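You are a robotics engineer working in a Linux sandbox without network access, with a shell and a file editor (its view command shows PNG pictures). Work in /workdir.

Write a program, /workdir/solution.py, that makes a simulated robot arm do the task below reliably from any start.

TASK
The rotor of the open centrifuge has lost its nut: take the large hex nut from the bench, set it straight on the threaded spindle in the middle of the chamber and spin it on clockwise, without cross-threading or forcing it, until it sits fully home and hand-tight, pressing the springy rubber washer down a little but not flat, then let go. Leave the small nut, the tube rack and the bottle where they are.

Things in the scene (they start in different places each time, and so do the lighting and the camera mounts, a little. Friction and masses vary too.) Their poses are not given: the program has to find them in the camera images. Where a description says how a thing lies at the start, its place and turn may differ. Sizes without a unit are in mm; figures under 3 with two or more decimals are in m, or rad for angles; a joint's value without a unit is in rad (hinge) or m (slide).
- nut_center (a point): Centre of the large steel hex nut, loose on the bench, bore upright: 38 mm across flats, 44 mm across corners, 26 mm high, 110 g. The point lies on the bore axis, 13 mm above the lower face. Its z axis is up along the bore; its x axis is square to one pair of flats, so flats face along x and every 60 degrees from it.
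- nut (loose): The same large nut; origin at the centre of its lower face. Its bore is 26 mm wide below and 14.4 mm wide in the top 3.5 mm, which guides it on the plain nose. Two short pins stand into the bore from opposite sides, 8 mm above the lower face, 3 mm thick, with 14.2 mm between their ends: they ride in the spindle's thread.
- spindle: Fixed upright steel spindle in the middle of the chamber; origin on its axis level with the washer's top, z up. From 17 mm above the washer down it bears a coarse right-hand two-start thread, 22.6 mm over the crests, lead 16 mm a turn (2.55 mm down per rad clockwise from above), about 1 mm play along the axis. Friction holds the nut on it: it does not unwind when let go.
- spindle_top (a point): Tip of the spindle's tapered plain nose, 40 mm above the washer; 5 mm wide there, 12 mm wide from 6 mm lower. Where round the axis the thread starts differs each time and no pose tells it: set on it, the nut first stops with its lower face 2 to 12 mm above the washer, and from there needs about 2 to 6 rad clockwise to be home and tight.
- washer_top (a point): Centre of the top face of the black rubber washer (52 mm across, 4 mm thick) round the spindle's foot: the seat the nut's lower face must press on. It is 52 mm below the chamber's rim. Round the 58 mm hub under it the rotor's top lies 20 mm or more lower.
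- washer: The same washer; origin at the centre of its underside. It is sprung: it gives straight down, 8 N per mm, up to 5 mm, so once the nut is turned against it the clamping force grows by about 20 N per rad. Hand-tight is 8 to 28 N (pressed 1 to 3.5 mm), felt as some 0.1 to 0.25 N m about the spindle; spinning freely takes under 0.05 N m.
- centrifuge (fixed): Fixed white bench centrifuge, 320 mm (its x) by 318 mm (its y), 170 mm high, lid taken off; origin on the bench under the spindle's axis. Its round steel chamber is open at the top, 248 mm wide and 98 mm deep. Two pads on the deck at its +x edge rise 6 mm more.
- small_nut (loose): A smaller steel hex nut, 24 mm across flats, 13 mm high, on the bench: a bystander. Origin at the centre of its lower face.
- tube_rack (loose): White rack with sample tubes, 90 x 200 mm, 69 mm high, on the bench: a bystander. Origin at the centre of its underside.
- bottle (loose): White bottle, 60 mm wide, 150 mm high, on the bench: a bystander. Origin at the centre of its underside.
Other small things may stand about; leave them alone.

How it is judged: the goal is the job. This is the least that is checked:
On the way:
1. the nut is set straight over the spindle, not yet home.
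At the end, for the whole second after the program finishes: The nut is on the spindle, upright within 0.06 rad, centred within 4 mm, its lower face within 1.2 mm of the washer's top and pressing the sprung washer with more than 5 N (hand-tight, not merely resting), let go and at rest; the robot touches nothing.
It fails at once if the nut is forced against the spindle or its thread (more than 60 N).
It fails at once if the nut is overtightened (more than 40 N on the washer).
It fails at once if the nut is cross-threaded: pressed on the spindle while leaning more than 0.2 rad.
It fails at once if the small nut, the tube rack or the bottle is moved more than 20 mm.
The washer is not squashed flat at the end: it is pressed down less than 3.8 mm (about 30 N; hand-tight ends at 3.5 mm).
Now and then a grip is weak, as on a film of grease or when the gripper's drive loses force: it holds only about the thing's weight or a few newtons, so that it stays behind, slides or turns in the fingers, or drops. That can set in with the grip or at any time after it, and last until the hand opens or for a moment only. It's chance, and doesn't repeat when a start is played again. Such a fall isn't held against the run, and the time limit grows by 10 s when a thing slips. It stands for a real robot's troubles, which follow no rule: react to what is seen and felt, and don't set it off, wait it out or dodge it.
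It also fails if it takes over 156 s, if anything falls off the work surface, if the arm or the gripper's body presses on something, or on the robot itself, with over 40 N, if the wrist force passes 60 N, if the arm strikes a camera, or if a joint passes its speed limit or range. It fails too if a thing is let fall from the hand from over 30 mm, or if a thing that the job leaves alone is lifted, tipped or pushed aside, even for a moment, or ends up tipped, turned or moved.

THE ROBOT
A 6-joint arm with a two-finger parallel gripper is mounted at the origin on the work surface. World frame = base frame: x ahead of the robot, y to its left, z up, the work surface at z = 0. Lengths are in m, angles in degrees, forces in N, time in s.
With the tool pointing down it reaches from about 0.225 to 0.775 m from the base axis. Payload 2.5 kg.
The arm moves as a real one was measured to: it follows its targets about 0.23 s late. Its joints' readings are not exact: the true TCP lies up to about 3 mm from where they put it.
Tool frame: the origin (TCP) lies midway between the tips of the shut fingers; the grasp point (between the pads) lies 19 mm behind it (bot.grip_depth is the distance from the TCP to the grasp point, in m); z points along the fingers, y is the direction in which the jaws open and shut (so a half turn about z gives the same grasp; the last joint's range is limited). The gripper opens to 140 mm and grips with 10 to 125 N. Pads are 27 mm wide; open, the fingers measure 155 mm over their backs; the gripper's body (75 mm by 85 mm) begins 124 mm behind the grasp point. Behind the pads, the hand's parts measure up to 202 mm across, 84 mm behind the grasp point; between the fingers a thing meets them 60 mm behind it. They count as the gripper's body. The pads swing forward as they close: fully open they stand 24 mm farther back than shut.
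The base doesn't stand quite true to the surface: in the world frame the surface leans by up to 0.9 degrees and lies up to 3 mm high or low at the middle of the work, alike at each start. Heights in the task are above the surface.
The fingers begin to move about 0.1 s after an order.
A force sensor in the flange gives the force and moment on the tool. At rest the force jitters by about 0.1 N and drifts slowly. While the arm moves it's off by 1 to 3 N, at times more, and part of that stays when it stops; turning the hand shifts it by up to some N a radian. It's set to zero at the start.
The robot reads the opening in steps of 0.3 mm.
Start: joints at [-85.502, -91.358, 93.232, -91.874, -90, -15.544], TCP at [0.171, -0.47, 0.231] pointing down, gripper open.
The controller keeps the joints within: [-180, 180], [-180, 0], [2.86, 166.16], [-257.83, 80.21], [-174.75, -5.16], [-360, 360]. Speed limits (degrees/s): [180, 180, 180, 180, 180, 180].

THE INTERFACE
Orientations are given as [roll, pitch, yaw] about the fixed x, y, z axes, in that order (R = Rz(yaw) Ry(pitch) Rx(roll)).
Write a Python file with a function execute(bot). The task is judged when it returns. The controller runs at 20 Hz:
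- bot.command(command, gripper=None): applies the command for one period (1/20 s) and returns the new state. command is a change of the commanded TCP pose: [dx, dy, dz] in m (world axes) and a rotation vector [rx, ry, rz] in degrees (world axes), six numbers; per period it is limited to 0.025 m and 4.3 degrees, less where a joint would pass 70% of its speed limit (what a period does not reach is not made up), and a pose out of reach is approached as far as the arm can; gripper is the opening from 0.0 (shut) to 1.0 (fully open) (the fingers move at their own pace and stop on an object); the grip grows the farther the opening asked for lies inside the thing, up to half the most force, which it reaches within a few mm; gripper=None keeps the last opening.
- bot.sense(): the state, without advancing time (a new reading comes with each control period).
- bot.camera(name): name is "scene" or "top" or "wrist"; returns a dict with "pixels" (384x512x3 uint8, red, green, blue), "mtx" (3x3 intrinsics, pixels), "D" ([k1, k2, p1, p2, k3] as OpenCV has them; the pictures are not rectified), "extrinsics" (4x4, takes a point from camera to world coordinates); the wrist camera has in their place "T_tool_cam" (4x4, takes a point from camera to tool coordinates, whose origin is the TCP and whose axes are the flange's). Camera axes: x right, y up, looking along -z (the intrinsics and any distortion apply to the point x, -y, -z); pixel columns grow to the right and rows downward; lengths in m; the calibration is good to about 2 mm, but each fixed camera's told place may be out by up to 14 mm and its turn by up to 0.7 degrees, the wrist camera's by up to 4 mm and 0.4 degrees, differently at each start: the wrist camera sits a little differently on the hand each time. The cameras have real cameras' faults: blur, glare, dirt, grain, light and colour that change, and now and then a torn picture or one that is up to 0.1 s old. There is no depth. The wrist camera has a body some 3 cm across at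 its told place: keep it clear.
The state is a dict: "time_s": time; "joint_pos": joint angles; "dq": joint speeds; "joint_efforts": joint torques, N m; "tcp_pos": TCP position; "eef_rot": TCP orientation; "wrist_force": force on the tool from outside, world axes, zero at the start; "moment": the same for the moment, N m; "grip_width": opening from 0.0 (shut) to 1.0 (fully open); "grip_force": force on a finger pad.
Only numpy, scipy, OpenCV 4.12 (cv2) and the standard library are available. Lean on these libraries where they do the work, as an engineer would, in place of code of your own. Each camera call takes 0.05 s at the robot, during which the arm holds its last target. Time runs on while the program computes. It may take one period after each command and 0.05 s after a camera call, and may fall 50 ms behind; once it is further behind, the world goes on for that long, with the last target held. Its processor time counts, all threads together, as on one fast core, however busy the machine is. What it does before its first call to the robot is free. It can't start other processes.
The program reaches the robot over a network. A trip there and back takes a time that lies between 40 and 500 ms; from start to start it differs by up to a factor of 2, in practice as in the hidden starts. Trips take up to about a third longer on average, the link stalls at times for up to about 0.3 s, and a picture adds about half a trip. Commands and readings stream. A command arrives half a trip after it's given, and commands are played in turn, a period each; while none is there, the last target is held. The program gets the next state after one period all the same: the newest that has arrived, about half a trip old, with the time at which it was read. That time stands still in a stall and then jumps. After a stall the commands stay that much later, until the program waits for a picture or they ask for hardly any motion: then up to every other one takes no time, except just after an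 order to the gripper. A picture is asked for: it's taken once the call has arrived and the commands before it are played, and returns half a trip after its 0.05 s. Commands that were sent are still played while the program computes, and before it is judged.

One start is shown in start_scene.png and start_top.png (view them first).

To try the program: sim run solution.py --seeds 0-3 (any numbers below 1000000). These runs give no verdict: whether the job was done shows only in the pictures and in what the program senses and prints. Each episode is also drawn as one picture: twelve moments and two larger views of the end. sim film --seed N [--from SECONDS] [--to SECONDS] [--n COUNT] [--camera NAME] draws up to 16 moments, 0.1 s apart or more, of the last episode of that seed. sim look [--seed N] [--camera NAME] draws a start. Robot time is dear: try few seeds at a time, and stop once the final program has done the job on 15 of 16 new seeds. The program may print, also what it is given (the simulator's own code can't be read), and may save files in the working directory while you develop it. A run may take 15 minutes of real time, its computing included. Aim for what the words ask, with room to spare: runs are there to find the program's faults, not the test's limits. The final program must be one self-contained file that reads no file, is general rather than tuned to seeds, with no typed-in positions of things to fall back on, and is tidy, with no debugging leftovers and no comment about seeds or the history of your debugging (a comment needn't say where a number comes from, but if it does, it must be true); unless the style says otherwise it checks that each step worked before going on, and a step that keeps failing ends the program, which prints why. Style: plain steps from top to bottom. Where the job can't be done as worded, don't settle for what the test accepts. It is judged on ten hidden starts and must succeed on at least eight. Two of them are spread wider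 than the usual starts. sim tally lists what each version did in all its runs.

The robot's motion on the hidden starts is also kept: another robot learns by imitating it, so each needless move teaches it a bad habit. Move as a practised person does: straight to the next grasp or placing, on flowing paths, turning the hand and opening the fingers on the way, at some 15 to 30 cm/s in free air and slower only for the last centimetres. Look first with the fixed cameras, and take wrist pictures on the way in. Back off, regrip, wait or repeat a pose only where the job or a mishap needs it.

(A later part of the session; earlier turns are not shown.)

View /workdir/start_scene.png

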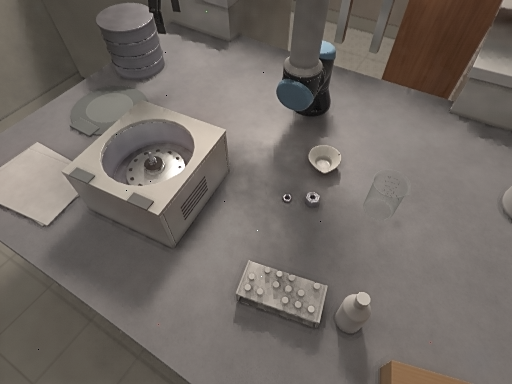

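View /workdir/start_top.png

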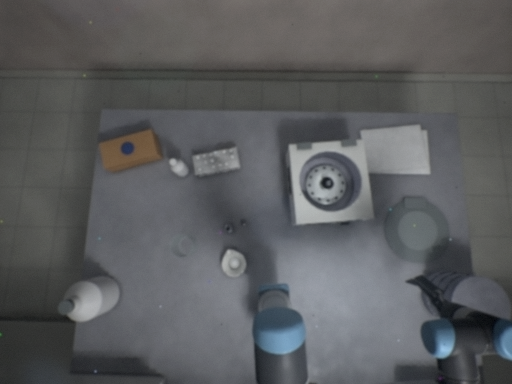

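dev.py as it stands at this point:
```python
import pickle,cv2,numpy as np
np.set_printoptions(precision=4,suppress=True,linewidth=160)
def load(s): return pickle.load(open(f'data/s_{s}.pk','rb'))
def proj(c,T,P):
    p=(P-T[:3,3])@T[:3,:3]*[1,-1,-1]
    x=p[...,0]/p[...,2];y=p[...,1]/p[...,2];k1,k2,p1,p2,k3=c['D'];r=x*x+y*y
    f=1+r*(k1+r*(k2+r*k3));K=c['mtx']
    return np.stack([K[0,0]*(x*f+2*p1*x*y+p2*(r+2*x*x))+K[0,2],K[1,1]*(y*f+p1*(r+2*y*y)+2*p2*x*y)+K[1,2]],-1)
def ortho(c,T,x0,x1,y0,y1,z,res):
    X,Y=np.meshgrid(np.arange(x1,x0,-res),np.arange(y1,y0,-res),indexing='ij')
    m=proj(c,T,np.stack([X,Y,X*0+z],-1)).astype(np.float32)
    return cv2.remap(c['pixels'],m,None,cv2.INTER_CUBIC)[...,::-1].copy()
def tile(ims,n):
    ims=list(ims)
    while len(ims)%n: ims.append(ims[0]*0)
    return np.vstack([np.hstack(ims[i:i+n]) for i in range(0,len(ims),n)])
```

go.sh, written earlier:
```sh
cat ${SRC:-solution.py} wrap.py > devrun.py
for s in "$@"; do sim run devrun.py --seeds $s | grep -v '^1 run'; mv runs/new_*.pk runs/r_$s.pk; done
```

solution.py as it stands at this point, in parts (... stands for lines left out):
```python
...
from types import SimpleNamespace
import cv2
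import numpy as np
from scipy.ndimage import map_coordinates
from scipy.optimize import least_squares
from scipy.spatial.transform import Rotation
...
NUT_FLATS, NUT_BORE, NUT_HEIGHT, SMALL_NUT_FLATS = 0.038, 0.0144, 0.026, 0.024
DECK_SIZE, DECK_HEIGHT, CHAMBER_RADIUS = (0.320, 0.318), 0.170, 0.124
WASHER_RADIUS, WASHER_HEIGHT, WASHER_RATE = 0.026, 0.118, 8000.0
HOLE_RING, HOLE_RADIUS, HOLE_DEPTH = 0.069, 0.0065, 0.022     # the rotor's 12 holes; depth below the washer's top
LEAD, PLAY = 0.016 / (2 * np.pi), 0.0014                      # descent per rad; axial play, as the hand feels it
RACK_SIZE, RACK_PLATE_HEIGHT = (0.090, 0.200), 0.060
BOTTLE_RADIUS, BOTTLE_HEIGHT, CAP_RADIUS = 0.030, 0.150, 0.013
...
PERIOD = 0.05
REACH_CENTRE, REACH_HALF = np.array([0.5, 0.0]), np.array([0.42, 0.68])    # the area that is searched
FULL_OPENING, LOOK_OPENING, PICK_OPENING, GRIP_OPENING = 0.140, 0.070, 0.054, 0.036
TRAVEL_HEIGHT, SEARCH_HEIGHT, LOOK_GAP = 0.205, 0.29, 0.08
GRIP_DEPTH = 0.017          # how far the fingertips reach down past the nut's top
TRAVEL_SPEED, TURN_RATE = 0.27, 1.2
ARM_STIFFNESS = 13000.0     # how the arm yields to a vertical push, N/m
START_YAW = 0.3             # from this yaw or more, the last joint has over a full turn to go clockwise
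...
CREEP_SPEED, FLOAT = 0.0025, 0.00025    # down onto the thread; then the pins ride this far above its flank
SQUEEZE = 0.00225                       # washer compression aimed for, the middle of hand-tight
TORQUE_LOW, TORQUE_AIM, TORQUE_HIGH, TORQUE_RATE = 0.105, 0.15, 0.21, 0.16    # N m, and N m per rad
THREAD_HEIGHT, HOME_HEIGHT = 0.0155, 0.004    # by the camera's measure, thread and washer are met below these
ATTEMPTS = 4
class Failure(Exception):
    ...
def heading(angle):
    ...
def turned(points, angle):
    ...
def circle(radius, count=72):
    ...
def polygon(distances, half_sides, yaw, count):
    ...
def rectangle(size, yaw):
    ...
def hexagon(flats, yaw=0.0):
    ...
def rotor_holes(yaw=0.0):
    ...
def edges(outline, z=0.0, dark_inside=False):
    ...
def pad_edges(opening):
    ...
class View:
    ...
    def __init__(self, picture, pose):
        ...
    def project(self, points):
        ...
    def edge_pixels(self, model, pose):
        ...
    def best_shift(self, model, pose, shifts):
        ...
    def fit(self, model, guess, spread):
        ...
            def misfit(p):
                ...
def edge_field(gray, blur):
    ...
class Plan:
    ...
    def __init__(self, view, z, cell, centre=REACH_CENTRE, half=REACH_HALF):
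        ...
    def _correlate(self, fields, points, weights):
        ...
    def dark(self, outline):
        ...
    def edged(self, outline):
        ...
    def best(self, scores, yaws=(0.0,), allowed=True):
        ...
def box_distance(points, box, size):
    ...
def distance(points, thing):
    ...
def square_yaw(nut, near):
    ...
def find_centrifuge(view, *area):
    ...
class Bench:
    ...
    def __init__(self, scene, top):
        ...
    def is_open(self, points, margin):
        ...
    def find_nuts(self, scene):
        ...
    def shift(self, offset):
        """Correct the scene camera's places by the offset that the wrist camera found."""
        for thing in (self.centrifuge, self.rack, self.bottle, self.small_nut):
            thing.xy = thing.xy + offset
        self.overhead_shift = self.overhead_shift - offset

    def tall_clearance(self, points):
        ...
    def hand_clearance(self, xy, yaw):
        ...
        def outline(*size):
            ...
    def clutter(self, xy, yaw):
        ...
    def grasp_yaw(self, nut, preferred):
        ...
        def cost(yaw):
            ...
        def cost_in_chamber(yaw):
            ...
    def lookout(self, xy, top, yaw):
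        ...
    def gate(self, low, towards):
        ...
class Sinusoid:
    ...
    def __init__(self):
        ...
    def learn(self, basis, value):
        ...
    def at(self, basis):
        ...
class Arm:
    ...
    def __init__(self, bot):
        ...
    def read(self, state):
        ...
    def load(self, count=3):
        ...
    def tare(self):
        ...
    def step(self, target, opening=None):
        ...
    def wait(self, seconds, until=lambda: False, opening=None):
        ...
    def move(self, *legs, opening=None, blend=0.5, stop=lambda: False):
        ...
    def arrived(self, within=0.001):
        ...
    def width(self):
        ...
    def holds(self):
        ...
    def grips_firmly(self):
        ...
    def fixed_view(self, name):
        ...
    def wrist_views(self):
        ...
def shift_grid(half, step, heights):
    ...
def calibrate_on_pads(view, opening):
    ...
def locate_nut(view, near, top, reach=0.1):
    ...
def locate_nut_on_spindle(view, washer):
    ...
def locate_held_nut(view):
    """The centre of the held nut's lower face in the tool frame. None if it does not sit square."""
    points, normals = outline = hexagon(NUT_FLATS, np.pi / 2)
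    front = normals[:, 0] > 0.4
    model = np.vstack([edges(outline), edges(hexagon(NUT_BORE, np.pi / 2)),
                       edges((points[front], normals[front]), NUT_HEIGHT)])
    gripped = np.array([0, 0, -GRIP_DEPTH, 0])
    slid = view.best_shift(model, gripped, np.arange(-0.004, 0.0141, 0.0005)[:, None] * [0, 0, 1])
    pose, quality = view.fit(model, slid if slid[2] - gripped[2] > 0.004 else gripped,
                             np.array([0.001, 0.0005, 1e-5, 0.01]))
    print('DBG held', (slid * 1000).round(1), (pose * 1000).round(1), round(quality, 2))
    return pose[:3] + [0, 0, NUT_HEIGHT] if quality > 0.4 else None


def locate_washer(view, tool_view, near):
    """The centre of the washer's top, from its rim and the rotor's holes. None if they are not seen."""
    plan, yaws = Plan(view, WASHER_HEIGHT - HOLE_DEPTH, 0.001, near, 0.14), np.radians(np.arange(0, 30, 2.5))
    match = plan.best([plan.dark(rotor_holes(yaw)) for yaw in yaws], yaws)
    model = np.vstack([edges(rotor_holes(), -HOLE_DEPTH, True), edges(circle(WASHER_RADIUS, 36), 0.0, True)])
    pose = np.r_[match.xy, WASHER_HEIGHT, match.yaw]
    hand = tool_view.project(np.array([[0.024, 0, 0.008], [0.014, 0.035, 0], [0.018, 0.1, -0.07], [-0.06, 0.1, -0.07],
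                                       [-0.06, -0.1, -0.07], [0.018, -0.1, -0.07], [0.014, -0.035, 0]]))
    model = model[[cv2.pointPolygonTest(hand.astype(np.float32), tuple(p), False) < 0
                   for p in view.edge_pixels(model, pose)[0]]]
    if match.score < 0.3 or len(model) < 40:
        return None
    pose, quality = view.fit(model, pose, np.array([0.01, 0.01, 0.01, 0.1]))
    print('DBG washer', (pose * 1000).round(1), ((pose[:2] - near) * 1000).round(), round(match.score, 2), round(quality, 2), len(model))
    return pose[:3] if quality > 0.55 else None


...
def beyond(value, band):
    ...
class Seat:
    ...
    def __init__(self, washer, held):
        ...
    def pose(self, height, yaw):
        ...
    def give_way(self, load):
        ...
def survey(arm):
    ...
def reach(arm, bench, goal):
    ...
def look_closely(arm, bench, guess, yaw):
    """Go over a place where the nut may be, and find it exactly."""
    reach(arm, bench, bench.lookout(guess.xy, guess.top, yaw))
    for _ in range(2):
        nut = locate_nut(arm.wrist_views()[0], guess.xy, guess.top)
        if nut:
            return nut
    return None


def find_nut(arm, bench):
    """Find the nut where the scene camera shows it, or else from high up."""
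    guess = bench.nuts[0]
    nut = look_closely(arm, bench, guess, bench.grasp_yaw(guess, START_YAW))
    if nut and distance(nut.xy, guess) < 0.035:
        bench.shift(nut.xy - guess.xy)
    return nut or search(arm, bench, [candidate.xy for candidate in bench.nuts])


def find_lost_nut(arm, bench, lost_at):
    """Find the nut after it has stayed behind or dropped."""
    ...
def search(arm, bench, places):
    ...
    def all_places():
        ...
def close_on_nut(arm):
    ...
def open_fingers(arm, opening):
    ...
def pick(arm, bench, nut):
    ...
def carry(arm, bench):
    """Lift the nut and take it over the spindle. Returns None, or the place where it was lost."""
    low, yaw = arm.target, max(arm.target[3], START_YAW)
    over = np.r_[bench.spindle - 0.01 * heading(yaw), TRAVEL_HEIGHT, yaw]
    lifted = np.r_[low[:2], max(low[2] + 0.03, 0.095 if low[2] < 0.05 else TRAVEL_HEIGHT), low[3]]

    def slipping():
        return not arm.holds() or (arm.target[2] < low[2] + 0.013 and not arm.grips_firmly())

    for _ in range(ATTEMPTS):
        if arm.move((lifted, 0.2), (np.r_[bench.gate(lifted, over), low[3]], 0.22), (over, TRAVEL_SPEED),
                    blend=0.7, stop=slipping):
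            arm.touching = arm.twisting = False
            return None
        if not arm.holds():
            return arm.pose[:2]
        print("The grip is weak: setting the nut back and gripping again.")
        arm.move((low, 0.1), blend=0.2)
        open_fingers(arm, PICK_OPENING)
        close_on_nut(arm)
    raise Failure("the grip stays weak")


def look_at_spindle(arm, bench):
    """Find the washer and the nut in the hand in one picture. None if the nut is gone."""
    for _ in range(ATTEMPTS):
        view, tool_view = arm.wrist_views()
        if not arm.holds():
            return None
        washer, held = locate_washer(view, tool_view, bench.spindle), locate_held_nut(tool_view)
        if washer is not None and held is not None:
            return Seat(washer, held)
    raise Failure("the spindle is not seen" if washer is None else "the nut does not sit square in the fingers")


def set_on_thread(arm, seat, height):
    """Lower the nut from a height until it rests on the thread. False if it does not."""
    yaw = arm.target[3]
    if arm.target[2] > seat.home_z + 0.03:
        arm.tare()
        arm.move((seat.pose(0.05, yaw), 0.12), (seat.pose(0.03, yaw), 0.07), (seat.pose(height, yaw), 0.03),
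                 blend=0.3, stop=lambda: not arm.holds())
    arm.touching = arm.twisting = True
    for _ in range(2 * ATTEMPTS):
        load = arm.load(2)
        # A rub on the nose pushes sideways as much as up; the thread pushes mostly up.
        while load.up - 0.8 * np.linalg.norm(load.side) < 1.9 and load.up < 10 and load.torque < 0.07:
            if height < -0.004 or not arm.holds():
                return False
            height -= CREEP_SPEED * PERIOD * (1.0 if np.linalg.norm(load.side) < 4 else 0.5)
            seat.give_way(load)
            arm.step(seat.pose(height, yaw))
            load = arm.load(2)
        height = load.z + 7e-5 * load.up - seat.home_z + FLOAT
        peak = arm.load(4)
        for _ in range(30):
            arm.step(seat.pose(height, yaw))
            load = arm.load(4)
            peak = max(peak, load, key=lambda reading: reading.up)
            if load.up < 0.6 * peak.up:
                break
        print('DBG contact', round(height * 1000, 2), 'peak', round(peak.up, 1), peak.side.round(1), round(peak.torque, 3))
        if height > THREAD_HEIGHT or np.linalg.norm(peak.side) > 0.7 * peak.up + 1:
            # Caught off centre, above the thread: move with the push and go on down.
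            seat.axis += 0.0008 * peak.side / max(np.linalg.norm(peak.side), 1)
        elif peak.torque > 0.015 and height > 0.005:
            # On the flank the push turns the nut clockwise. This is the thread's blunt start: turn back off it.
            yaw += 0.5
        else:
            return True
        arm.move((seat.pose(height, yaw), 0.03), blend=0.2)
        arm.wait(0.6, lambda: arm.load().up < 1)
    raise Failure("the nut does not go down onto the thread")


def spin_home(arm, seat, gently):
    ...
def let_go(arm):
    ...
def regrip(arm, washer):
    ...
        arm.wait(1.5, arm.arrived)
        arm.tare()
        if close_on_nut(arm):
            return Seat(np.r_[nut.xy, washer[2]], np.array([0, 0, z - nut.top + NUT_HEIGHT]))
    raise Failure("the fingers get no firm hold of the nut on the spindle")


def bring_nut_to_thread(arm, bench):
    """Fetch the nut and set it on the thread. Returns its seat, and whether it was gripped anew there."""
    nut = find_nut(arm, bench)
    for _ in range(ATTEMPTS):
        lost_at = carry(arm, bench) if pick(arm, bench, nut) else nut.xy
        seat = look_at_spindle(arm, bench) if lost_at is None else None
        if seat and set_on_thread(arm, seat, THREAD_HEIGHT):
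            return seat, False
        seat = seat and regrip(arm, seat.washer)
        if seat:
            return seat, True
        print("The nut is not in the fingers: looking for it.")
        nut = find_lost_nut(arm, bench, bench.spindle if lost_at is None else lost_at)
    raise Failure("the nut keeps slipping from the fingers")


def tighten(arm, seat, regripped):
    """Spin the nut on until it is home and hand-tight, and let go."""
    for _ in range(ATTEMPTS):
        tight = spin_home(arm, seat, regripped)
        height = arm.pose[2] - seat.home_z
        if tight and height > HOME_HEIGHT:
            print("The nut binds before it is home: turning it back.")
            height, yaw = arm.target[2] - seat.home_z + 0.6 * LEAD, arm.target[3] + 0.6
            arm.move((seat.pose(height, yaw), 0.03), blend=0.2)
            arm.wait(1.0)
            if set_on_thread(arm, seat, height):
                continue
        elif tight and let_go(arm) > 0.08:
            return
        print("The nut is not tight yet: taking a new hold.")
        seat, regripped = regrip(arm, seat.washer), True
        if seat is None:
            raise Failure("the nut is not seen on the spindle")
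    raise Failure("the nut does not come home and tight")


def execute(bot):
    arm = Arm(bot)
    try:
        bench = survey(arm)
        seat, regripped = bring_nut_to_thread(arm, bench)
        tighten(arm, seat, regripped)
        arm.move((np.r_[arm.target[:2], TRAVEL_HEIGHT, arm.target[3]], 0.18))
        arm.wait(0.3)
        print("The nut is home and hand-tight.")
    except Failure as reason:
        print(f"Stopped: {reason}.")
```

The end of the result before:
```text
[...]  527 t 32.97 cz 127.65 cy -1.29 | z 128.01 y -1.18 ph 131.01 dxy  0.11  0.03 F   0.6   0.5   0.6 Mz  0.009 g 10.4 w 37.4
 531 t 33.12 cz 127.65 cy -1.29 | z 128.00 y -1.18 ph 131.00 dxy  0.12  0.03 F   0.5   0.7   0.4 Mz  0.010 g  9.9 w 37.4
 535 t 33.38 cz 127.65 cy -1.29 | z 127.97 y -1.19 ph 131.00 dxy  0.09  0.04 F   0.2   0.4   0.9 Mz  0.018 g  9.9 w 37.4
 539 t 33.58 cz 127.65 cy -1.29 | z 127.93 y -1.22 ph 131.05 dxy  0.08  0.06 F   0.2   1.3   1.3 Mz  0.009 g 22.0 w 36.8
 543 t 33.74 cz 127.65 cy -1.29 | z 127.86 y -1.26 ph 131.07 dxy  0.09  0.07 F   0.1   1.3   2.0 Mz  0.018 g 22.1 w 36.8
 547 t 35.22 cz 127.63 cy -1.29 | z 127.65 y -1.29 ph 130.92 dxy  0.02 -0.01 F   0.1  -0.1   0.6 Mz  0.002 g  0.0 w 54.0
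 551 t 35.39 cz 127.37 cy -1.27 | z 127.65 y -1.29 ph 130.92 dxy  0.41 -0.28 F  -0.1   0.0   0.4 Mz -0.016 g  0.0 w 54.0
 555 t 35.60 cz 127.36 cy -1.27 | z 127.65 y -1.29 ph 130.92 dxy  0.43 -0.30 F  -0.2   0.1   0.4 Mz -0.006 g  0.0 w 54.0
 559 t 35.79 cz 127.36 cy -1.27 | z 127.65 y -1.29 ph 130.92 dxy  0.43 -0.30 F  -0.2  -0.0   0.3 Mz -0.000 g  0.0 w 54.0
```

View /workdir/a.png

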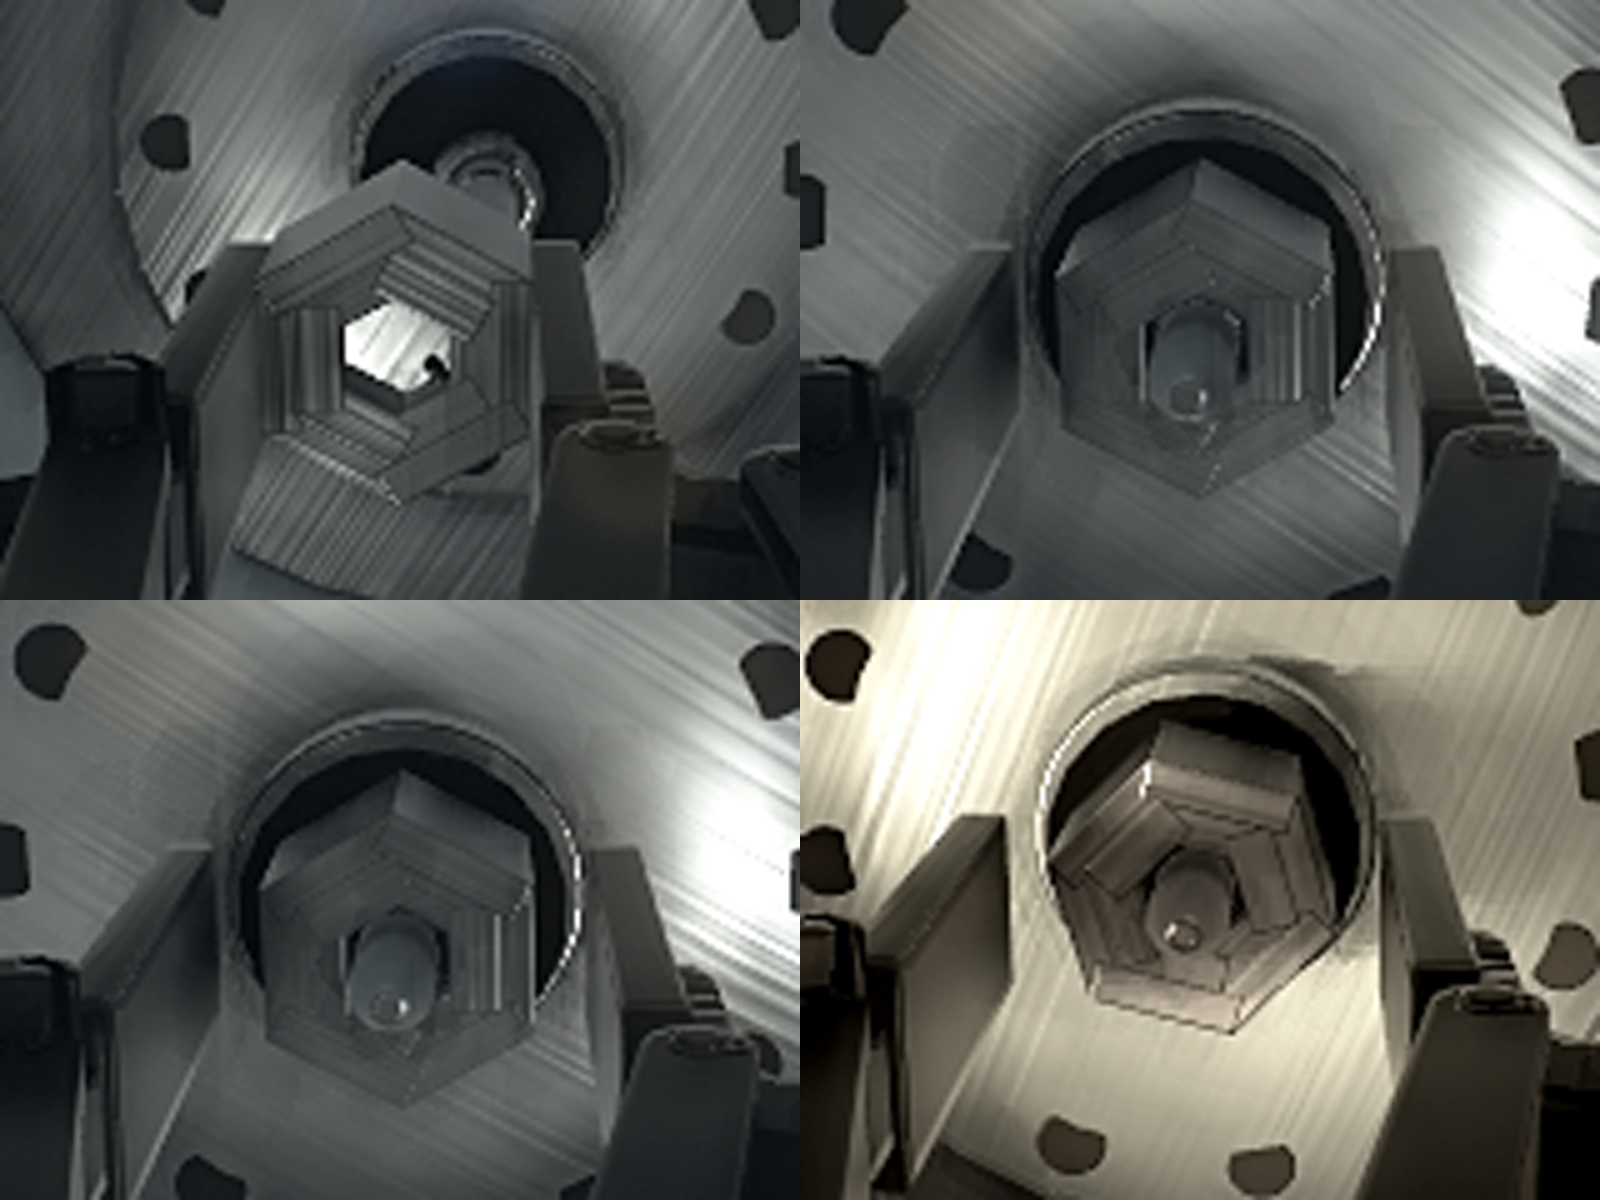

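```bash
cd /workdir; cat > t9.py <<'E'
from dev import *; import glob,builtins
import solution as S
S.print=lambda *a:None
for f in sorted(glob.glob('runs/r_*.pk')):
    log,p=pickle.load(open(f,'rb')); w=[x for x in p if x[0]=='wrist']; h=[x for x in w if x[2]['grip_force']>5]
    if not h: continue
    m=np.array(w[0][1]['T_tool_cam']); m[:3,3]+=S.calibrate_on_pads(S.View(w[0][1],m),.07); v=S.View(h[0][1],m)
    points, normals = outline = S.hexagon(.038, np.pi / 2); front = normals[:, 0] > 0.4
    model = np.vstack([S.edges(outline), S.edges(S.hexagon(.0144, np.pi / 2)), S.edges((points[front], normals[front]), .026)])
    model=model[abs(model[:,3])<.9]
    out=[]
    for z in (-.029,-.023,-.017,-.011,-.005):
        q,k=v.fit(model,np.array([0,0,z,0]),np.array([.001,.0005,1e-5,.01])); out.append(f'{q[0]*1e3:5.1f} {k:.2f}')
    sl=v.best_shift(model,np.array([0,0,-.017,0]),np.arange(-.014,.0141,.0005)[:,None]*[0,0,1])
    print(f[7:-3].rjust(4),' | '.join(out),round(sl[2]*1e3,1))
E
python3 t9.py
```

```text
   0  -0.3 0.36 |  -1.3 0.33 |   1.9 0.59 |   0.2 0.78 |  -1.7 0.41 -12.0
   1  -1.8 0.42 |   2.4 0.76 |   0.4 0.78 |  -1.1 0.33 |  -0.9 0.49 -16.0
  10  -0.6 0.33 |   2.1 0.78 |   0.3 0.78 |  -1.2 0.29 |  -1.1 0.47 -17.0
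 100   0.0 0.33 |   2.1 0.70 |   0.4 0.80 |  -1.3 0.42 |  -0.6 0.38 -17.0
 101  -1.8 0.38 |   2.3 0.52 |   0.2 0.69 |  -0.8 0.38 |  -0.5 0.49 -17.0
 102   1.8 0.33 |   1.7 0.68 |  -0.1 0.68 |  -1.6 0.47 |  -0.3 0.45 -18.0
 103  -1.6 0.34 |   1.3 0.37 |   0.8 0.68 |  -0.7 0.62 |  -1.1 0.33 -14.0
 104  -0.0 0.32 |   1.8 0.62 |  -0.2 0.55 |   0.5 0.31 |  -0.8 0.40 -18.0
 105  -0.3 0.31 |   1.2 0.65 |  -0.5 0.77 |  -0.4 0.36 |   0.8 0.36 -18.5
 106   0.3 0.37 |   1.5 0.75 |  -0.5 0.65 |  -1.8 0.53 |   0.3 0.26 -18.5
 107  -2.0 0.31 |   1.7 0.59 |  -0.3 0.57 |   0.1 0.42 |   1.3 0.24 -18.0
 108  -1.5 0.38 |   2.5 0.48 |   0.9 0.79 |  -1.2 0.64 |   0.8 0.38 -14.5
 109  -2.4 0.29 |   2.0 0.57 |   0.2 0.74 |  -1.7 0.43 |  -0.3 0.33 -17.5
  11  -0.8 0.23 |   2.3 0.47 |   0.1 0.68 |  -2.4 0.41 |  -1.3 0.35 -16.5
  12  -0.5 0.33 |   1.6 0.78 |  -0.2 0.77 |   0.1 0.40 |  -1.7 0.37 -18.5
  15  -1.8 0.49 |  -0.4 0.24 |   1.2 0.74 |  -0.6 0.51 |  -0.3 0.49 -14.0
  17   0.2 0.28 |   2.0 0.61 |   0.2 0.64 |  -1.1 0.39 |  -1.5 0.38 -18.5
  18  -0.7 0.33 |   1.5 0.47 |   0.9 0.62 |  -0.3 0.41 |  -0.7 0.48 -12.0
  19   1.1 0.27 |   1.6 0.69 |  -0.2 0.67 |   0.6 0.40 |  -0.8 0.43 -18.0
   2  -1.4 0.23 |   1.2 0.63 |  -0.5 0.71 |  -2.4 0.51 |  -0.8 0.34 -18.0
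  21   1.4 0.30 |   1.6 0.65 |  -0.1 0.72 |  -2.4 0.57 |  -1.6 0.38 -18.0
  23  -0.0 0.29 |   2.3 0.72 |   0.5 0.84 |  -1.3 0.49 |  -1.1 0.44 -16.5
   3   0.7 0.42 |   1.0 0.55 |  -0.8 0.76 |  -0.8 0.48 |   0.6 0.31 -19.0
   4   2.3 0.47 |   0.4 0.79 |  -1.4 0.71 |  -1.2 0.47 |   2.0 0.45 -21.5
   5   0.4 0.26 |   2.2 0.61 |   0.5 0.72 |  -1.3 0.50 |  -2.0 0.41 -15.0
   7   0.1 0.33 |   2.1 0.61 |   0.2 0.59 |  -1.4 0.46 |  -1.5 0.35 -15.0
   8  -1.9 0.47 |   2.2 0.50 |   0.1 0.70 |  -1.2 0.43 |   0.7 0.35 -17.0
   9   0.8 0.17 |   1.7 0.59 |  -0.3 0.61 |  -2.1 0.46 |  -0.7 0.42 -18.5
```

```bash
cd /workdir; cat > t10.py <<'E'
from dev import *; import glob
import solution as S
S.print=lambda *a:None
E=[]
for f in sorted(glob.glob('runs/r_*.pk')):
    log,p=pickle.load(open(f,'rb')); w=[x for x in p if x[0]=='wrist']; h=[x for x in w if x[2]['grip_force']>5]
    if not h: continue
    sc,tp=[S.View(x[1],x[1]['extrinsics']) for x in p[:2]]
    b=S.Bench(sc,tp); true=log[-1][0][:2]; nut=min(log,key=lambda l:l[0][2])[0][:2]
    top=2*b.spindle-b.centrifuge.xy
    E.append(np.r_[b.centrifuge.xy-true,top-true,b.nuts[0].xy-nut]*1000); print(f,E[-1].round(),[round(float(n.score),2) for n in b.nuts],round(b.centrifuge.score,2))
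E=np.array(E);print(E.mean(0),E.std(0)); s,t,n=E[:,:2],E[:,2:4],E[:,4:]
for nm,e in (('mean',(s+t)/2),('shifted',s-n),('mix',.75*(s-n)+.25*t)): print(nm,e.mean(0),e.std(0),np.percentile(np.linalg.norm(e,axis=1),[50,90,100]))
E
python3 t10.py
```

```text
runs/r_0.pk [ -9.  -4.   7.   0. -10.  -0.] [1.62, 1.05, 0.77] 2.36
runs/r_1.pk [ 11.  14. -13.  22.  13.   1.] [1.77, 1.01, 1.0] 2.48
runs/r_10.pk [-1. 14. -5.  2.  8. 14.] [1.61, 1.02, 0.97] 2.32
runs/r_100.pk [ -6.   1.  -2. -19.   1.   5.] [1.78, 1.1, 0.77] 2.47
runs/r_101.pk [ 7.  4. -1.  0.  9.  3.] [1.83, 1.03, 0.99] 2.23
runs/r_102.pk [ 0.  2. 12.  6. -1.  1.] [1.58, 1.3, 0.9] 2.24
runs/r_103.pk [ 3. -2. -1. 26.  6. -8.] [1.79, 1.18, 0.92] 2.32
runs/r_104.pk [ -1.   5. -13.   9.   7.   3.] [1.73, 1.06, 0.89] 2.38
runs/r_105.pk [ -9. -12.  15.  16. -11.  -7.] [1.46, 1.28, 0.87] 2.57
runs/r_106.pk [-5. -7. -5. -3. -1. -4.] [1.55, 1.21, 0.86] 2.38
runs/r_107.pk [ 14.   2.  -2. -10.  15.  -4.] [1.89, 1.05, 0.88] 2.42
runs/r_108.pk [-13.  -5.   3.  -9. -15.   1.] [1.83, 1.06, 1.04] 2.57
runs/r_109.pk [  2.  19.  -2. -17.   7.  18.] [1.82, 1.09, 0.97] 2.0
runs/r_11.pk [ -2.  -7. -14.   1.  -4.  -7.] [1.83, 1.01, 0.98] 1.81
runs/r_12.pk [ 7. 11. -1. 11.  9.  1.] [1.74, 0.98, 0.98] 2.27
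runs/r_15.pk [ 3. 10.  3.  6.  5.  6.] [1.78, 1.17, 0.92] 2.22
runs/r_17.pk [ 10.   7. -14.  15.  11.   1.] [1.61, 1.22, 0.85] 2.39
runs/r_18.pk [12. 21. -0.  9. 15.  9.] [1.86, 1.11, 0.9] 1.89
runs/r_19.pk [-2.  8. 14. 16. -8.  6.] [1.47, 1.07, 0.96] 2.19
runs/r_2.pk [16. 39. 12.  7.  3. 12.] [1.52, 1.13, 0.89] 1.52
runs/r_21.pk [ 1. -4.  9.  8. -2. -4.] [1.61, 1.01, 0.88] 2.47
runs/r_23.pk [ -2.   6.  -2. -14.  -5.   7.] [1.5, 1.3, 0.9] 2.39
runs/r_3.pk [ 8. 12.  4. -8.  7.  2.] [1.45, 1.21, 1.07] 2.41
runs/r_4.pk [-12.  -5. -12.   7. -11.  -1.] [1.89, 0.91, 0.89] 2.21
runs/r_5.pk [ 2. -2. -2.  2.  5. -6.] [1.25, 1.04, 0.76] 2.37
runs/r_7.pk [-5. 10. -1. -2. -8. 10.] [1.72, 1.36, 0.88] 2.42
runs/r_8.pk [11. -2.  3. -6. 20. -2.] [1.85, 1.13, 0.92] 2.07
runs/r_9.pk [ 0. 18. 12. 10. -4.  9.] [1.76, 1.21, 0.99] 1.95
[1.4321 5.5075 0.1464 3.0789 2.2    2.361 ] [ 7.6428 10.7522  8.4417 10.9873  8.843   6.4637]
mean [0.7893 4.2932] [5.5517 7.8965] [ 8.3472 15.8811 27.1607]
shifted [-0.7679  3.1465] [4.547  6.8957] [ 5.97   11.1908 30.2844]
mix [-0.5393  3.1296] [4.8814 6.6551] [ 5.4208 11.6861 25.6757]
```

```bash
cd /workdir; python3 - <<'E'
s=open('solution.py').read()
def rep(a,b):
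    global s
    assert a in s,a
    s=s.replace(a,b)
def between(a,b,new):
    global s
    i=s.index(a); j=s.index(b,i); s=s[:i]+new+s[j:]
rep("        self.overhead_shift = self.overhead_shift - offset\n","        self.overhead_shift = self.overhead_shift - offset\n        self.spindle = (self.spindle + self.centrifuge.xy) / 2\n")
rep("np.r_[bench.spindle - 0.01 * heading(yaw), TRAVEL_HEIGHT, yaw]","np.r_[bench.spindle, TRAVEL_HEIGHT, yaw]")
between("    gripped = np.array([0, 0, -GRIP_DEPTH, 0])","def locate_washer",'''    model = model[np.abs(model[:, 3]) < 0.9]    # edges along the pads say nothing about a slide
    fits = []
    for slide in (0.0, 0.004, 0.007, 0.010, 0.013):
        pose, quality = view.fit(model, np.array([0, 0, slide - GRIP_DEPTH, 0]), np.array([0.001, 0.0005, 1e-5, 0.01]))
        # The nut was gripped in the middle, and has most likely not slid.
        fits.append((quality - 80 * abs(pose[0]) + 0.1 * (slide == 0), quality, pose))
    _, quality, pose = max(fits, key=lambda fit: fit[0])
    print('DBG held', (pose * 1000).round(1), round(quality, 2))
    return pose[:3] + [0, 0, NUT_HEIGHT] if quality > 0.4 else None


''')
between("def look_at_spindle","    for _ in range(2 * ATTEMPTS):",'''def look_at_spindle(arm, bench):
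    """Find the washer and the held nut in one picture. The nut's place is None if it is gone."""
    for _ in range(ATTEMPTS):
        view, tool_view = arm.wrist_views()
        washer = locate_washer(view, tool_view, bench.spindle)
        held = locate_held_nut(tool_view) if arm.holds() else None
        if washer is not None and (held is not None or not arm.holds()):
            return washer, held
    raise Failure("the spindle is not seen" if washer is None else "the nut does not sit square in the fingers")


def lower_over_nose(arm, bench):
    """Slip the nut over the spindle's plain nose. Returns the washer, and a seat unless the nut is gone."""
    for _ in range(ATTEMPTS):
        washer, held = look_at_spindle(arm, bench)
        if held is None:
            return washer, None
        seat, yaw, firm = Seat(washer, held), arm.target[3], arm.grips_firmly()
        legs = [(seat.pose(0.05, yaw), 0.12), (seat.pose(0.03, yaw), 0.06)]
        legs = [leg for leg in legs if leg[0][2] < arm.target[2]] + [(seat.pose(THREAD_HEIGHT, yaw), 0.03)]
        arm.tare()
        if arm.move(*legs, blend=0.3, stop=lambda: not (arm.grips_firmly() if firm else arm.holds())):
            return washer, seat
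        print("The grip has weakened: looking at the nut again.")
    raise Failure("the grip keeps weakening over the spindle")


def set_on_thread(arm, seat):
    """Lower the nut slowly until it rests on the thread. False if it has left or slid in the fingers."""
    height, yaw = arm.target[2] - seat.home_z, arm.target[3]
    arm.touching = arm.twisting = True
''')
rep("if height < -0.004 or","if height < -0.005 or")
between("def bring_nut_to_thread","def execute",'''def bring_nut_to_thread(arm, bench):
    """Fetch the nut and set it on the thread. Returns its seat, and whether it was gripped anew there."""
    nut = find_nut(arm, bench)
    for _ in range(ATTEMPTS):
        lost_at = carry(arm, bench) if pick(arm, bench, nut) else nut.xy
        if lost_at is None:
            washer, seat = lower_over_nose(arm, bench)
            if seat and set_on_thread(arm, seat):
                return seat, False
            print("The nut has slipped over the spindle: taking a new hold.")
            seat, lost_at = regrip(arm, washer), washer[:2]
            if seat:
                return seat, True
        print("The nut is not in the fingers: looking for it.")
        nut = find_lost_nut(arm, bench, lost_at)
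    raise Failure("the nut keeps slipping from the fingers")


def tighten(arm, seat, regripped):
    """Spin the nut on until it is home and hand-tight, and let go. Returns the torque it took."""
    for _ in range(2 * ATTEMPTS):
        stiff = spin_home(arm, seat, gently=regripped)
        home = arm.pose[2] - seat.home_z < HOME_HEIGHT
        if stiff and home:
            torque = let_go(arm)
            if torque > 0.08:
                return torque
        elif stiff and regripped:
            print("The nut binds before it is home: turning it back.")
            arm.move((seat.pose(arm.target[2] - seat.home_z + 0.6 * LEAD, arm.target[3] + 0.6), 0.03), blend=0.2)
            arm.wait(1.5, arm.arrived)
            if set_on_thread(arm, seat):
                continue
        print("The nut is not tight yet: taking a new hold.")
        seat, regripped = regrip(arm, seat.washer), True
        if seat is None:
            raise Failure("the nut is not seen on the spindle")
    raise Failure("the nut does not come home and tight")


''')
rep("        tighten(arm, seat, regripped)\n","        torque = tighten(arm, seat, regripped)\n")
rep('print("The nut is home and hand-tight.")','print(f"The nut is home and hand-tight: {torque:.2f} N m.")')
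rep("""        if nut:
            return nut
    return None


def find_nut""","""        if nut and arm.camera_shift is not None:
            break
    return nut


def find_nut""")
open('solution.py','w').write(s)
E
f(){ echo "$1" > fault.txt; bash go.sh $2 | grep -v drawn | cut -c1-150; }
f "('wr==2 and z<.204',38.4,8)" 20; f "('wr==2 and z<.175',38.4,8)" 22; f "('wr==2 and z<.204',38.4,8)" 6; f "('z>.006 and wr==1',37.8,1000)" 14
```

```text
seed 20: ran (28.99 s, 2.38 s of it while the program computed)
  peaks (forces smoothed over 0.04 s; joint_speed as a share of its limit): {'wrist_N': 8.93, 'joint_speed': 0.32}
  printed:
    DBG pads [-0.51  0.88 -1.19] 0.81
    DBG nut [430.4 411.   23.  869.2] 1.84 1.0
    DBG pick 0.35 0.35 0.125
    DBG washer [ 431.5 -217.7  114.4    2.4] [3. 4.] 0.68 0.97 103
    DBG held [  0.5  -0.  -17.   -1.5] 0.72
    FAULT 15.4 0.4288474514242874 -0.22104707045126296 0.20332103713201172
    The grip has weakened: looking at the nut again.
    DBG washer [ 431.8 -217.7  114.7    2.3] [3. 4.] 0.72 0.96 84
    The nut has slipped over the spindle: taking a new hold.
    DBG onspindle [ 430.3 -217.3  138.8  299.3] [-1.5  0.5 24.2] 0.59 0.83
    DBG onset -1.6 4.1 0.038 [0.3 0.1]
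    DBG tight -3.41 5.7 0.114 [-0.6  0.2] 0.03 [0. 0.] [ 0. -0.]
    DBG let go 0.101 0.014
    The nut is home and hand-tight: 0.10 N m.
seed 22: ran (32.15 s, 2.38 s of it while the program computed)
  peaks (forces smoothed over 0.04 s; joint_speed as a share of its limit): {'wrist_N': 11.48, 'joint_speed': 0.29}
  printed:
    DBG pads [-1.58  1.54  2.64] 0.94
    DBG nut [570.9 315.1  24.1  31.1] 1.83 0.97
    DBG pick 0.52 0.55 0.037
    DBG washer [ 539.1 -195.7  116.5   82. ] [ 2. -7.] 0.78 0.95 95
    DBG held [ -0.1   0.1 -17.   -4.2] 0.61
    FAULT 17.0083 0.5390775063768356 -0.19552990906783208 0.17130879340457578
    The grip has weakened: looking at the nut again.
    DBG washer [ 539.  -195.9  116.7   82.2] [ 2. -7.] 0.77 0.98 84
    The nut has slipped over the spindle: taking a new hold.
    DBG onspindle [ 537.9 -197.5  139.7  691.7] [-1.1 -1.6 23. ] 0.61 0.83
    DBG onset -2.78 4.3 0.047 [-1.4  0.3]
    DBG tight -4.66 6.3 0.121 [-1.8  3.4] 0.03 [-0.3  0.3] [ 0.5 -0.1]
    DBG let go 0.134 -0.013
    The nut is home and hand-tight: 0.13 N m.
seed 6: ran (28.93 s, 2.42 s of it while the program computed)
  peaks (forces smoothed over 0.04 s; joint_speed as a share of its limit): {'wrist_N': 13.11, 'joint_speed': 0.29}
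  printed:
    DBG pads [-0.4   2.26 -3.05] 0.86
    DBG nut [440.7 302.3  19.7  27. ] 1.83 0.99
    DBG pick 0.7 0.55 0.132
    DBG washer [ 514.6 -108.9  115.2  438.2] [-2.  2.] 0.69 1.0 95
    DBG held [  0.6  -0.3 -17.    5.3] 0.59
    FAULT 14.7917 0.5169336871482272 -0.11079875584450599 0.20331528005288313
    The grip has weakened: looking at the nut again.
    DBG washer [ 514.9 -109.1  115.2  437.3] [-2.  2.] 0.77 0.97 86
    The nut has slipped over the spindle: taking a new hold.
    DBG onspindle [ 514.3 -110.7  140.7  696.6] [-0.6 -1.6 25.6] 0.56 0.89
    DBG onset -0.25 4.3 0.04 [-1.4  0.7]
    DBG tight -2.1 7.3 0.136 [-1.3  4.8] 0.04 [-0.4  0.5] [ 0.6 -0.1]
    DBG let go 0.141 -0.005
    The nut is home and hand-tight: 0.14 N m.
seed 14: ran (35.87 s, 1.79 s of it while the program computed)
  peaks (forces smoothed over 0.04 s; joint_speed as a share of its limit): {'wrist_N': 16.46, 'joint_speed': 0.34}
  printed:
    DBG pads [-1.75  1.55 -0.05] 0.95
    DBG nut [405.1 405.1  21.6 992.1] 1.74 0.98
    DBG pick 0.52 0.47 0.163
    FAULT 11.0417 0.4050883130207689 0.4050771861905791 0.007195307384939231
    The grip is weak: setting the nut back and gripping again.
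    DBG washer [442.4 -97.2 114.7 203.7] [-7. -9.] 0.7 0.94 83
    DBG held [  0.2  -0.1 -17.   -2.7] 0.65
    DBG contact 9.92 peak 16.1 [-1.7  1.5] -0.022
    DBG onset -0.89 4.6 0.036 [-0.2  1.7]
    DBG tight -2.94 6.3 0.162 [-0.7  0.2] 0.04 [-0.  0.] [0.2 0.1]
    DBG let go 0.168 -0.005
    The nut is home and hand-tight: 0.17 N m.
```

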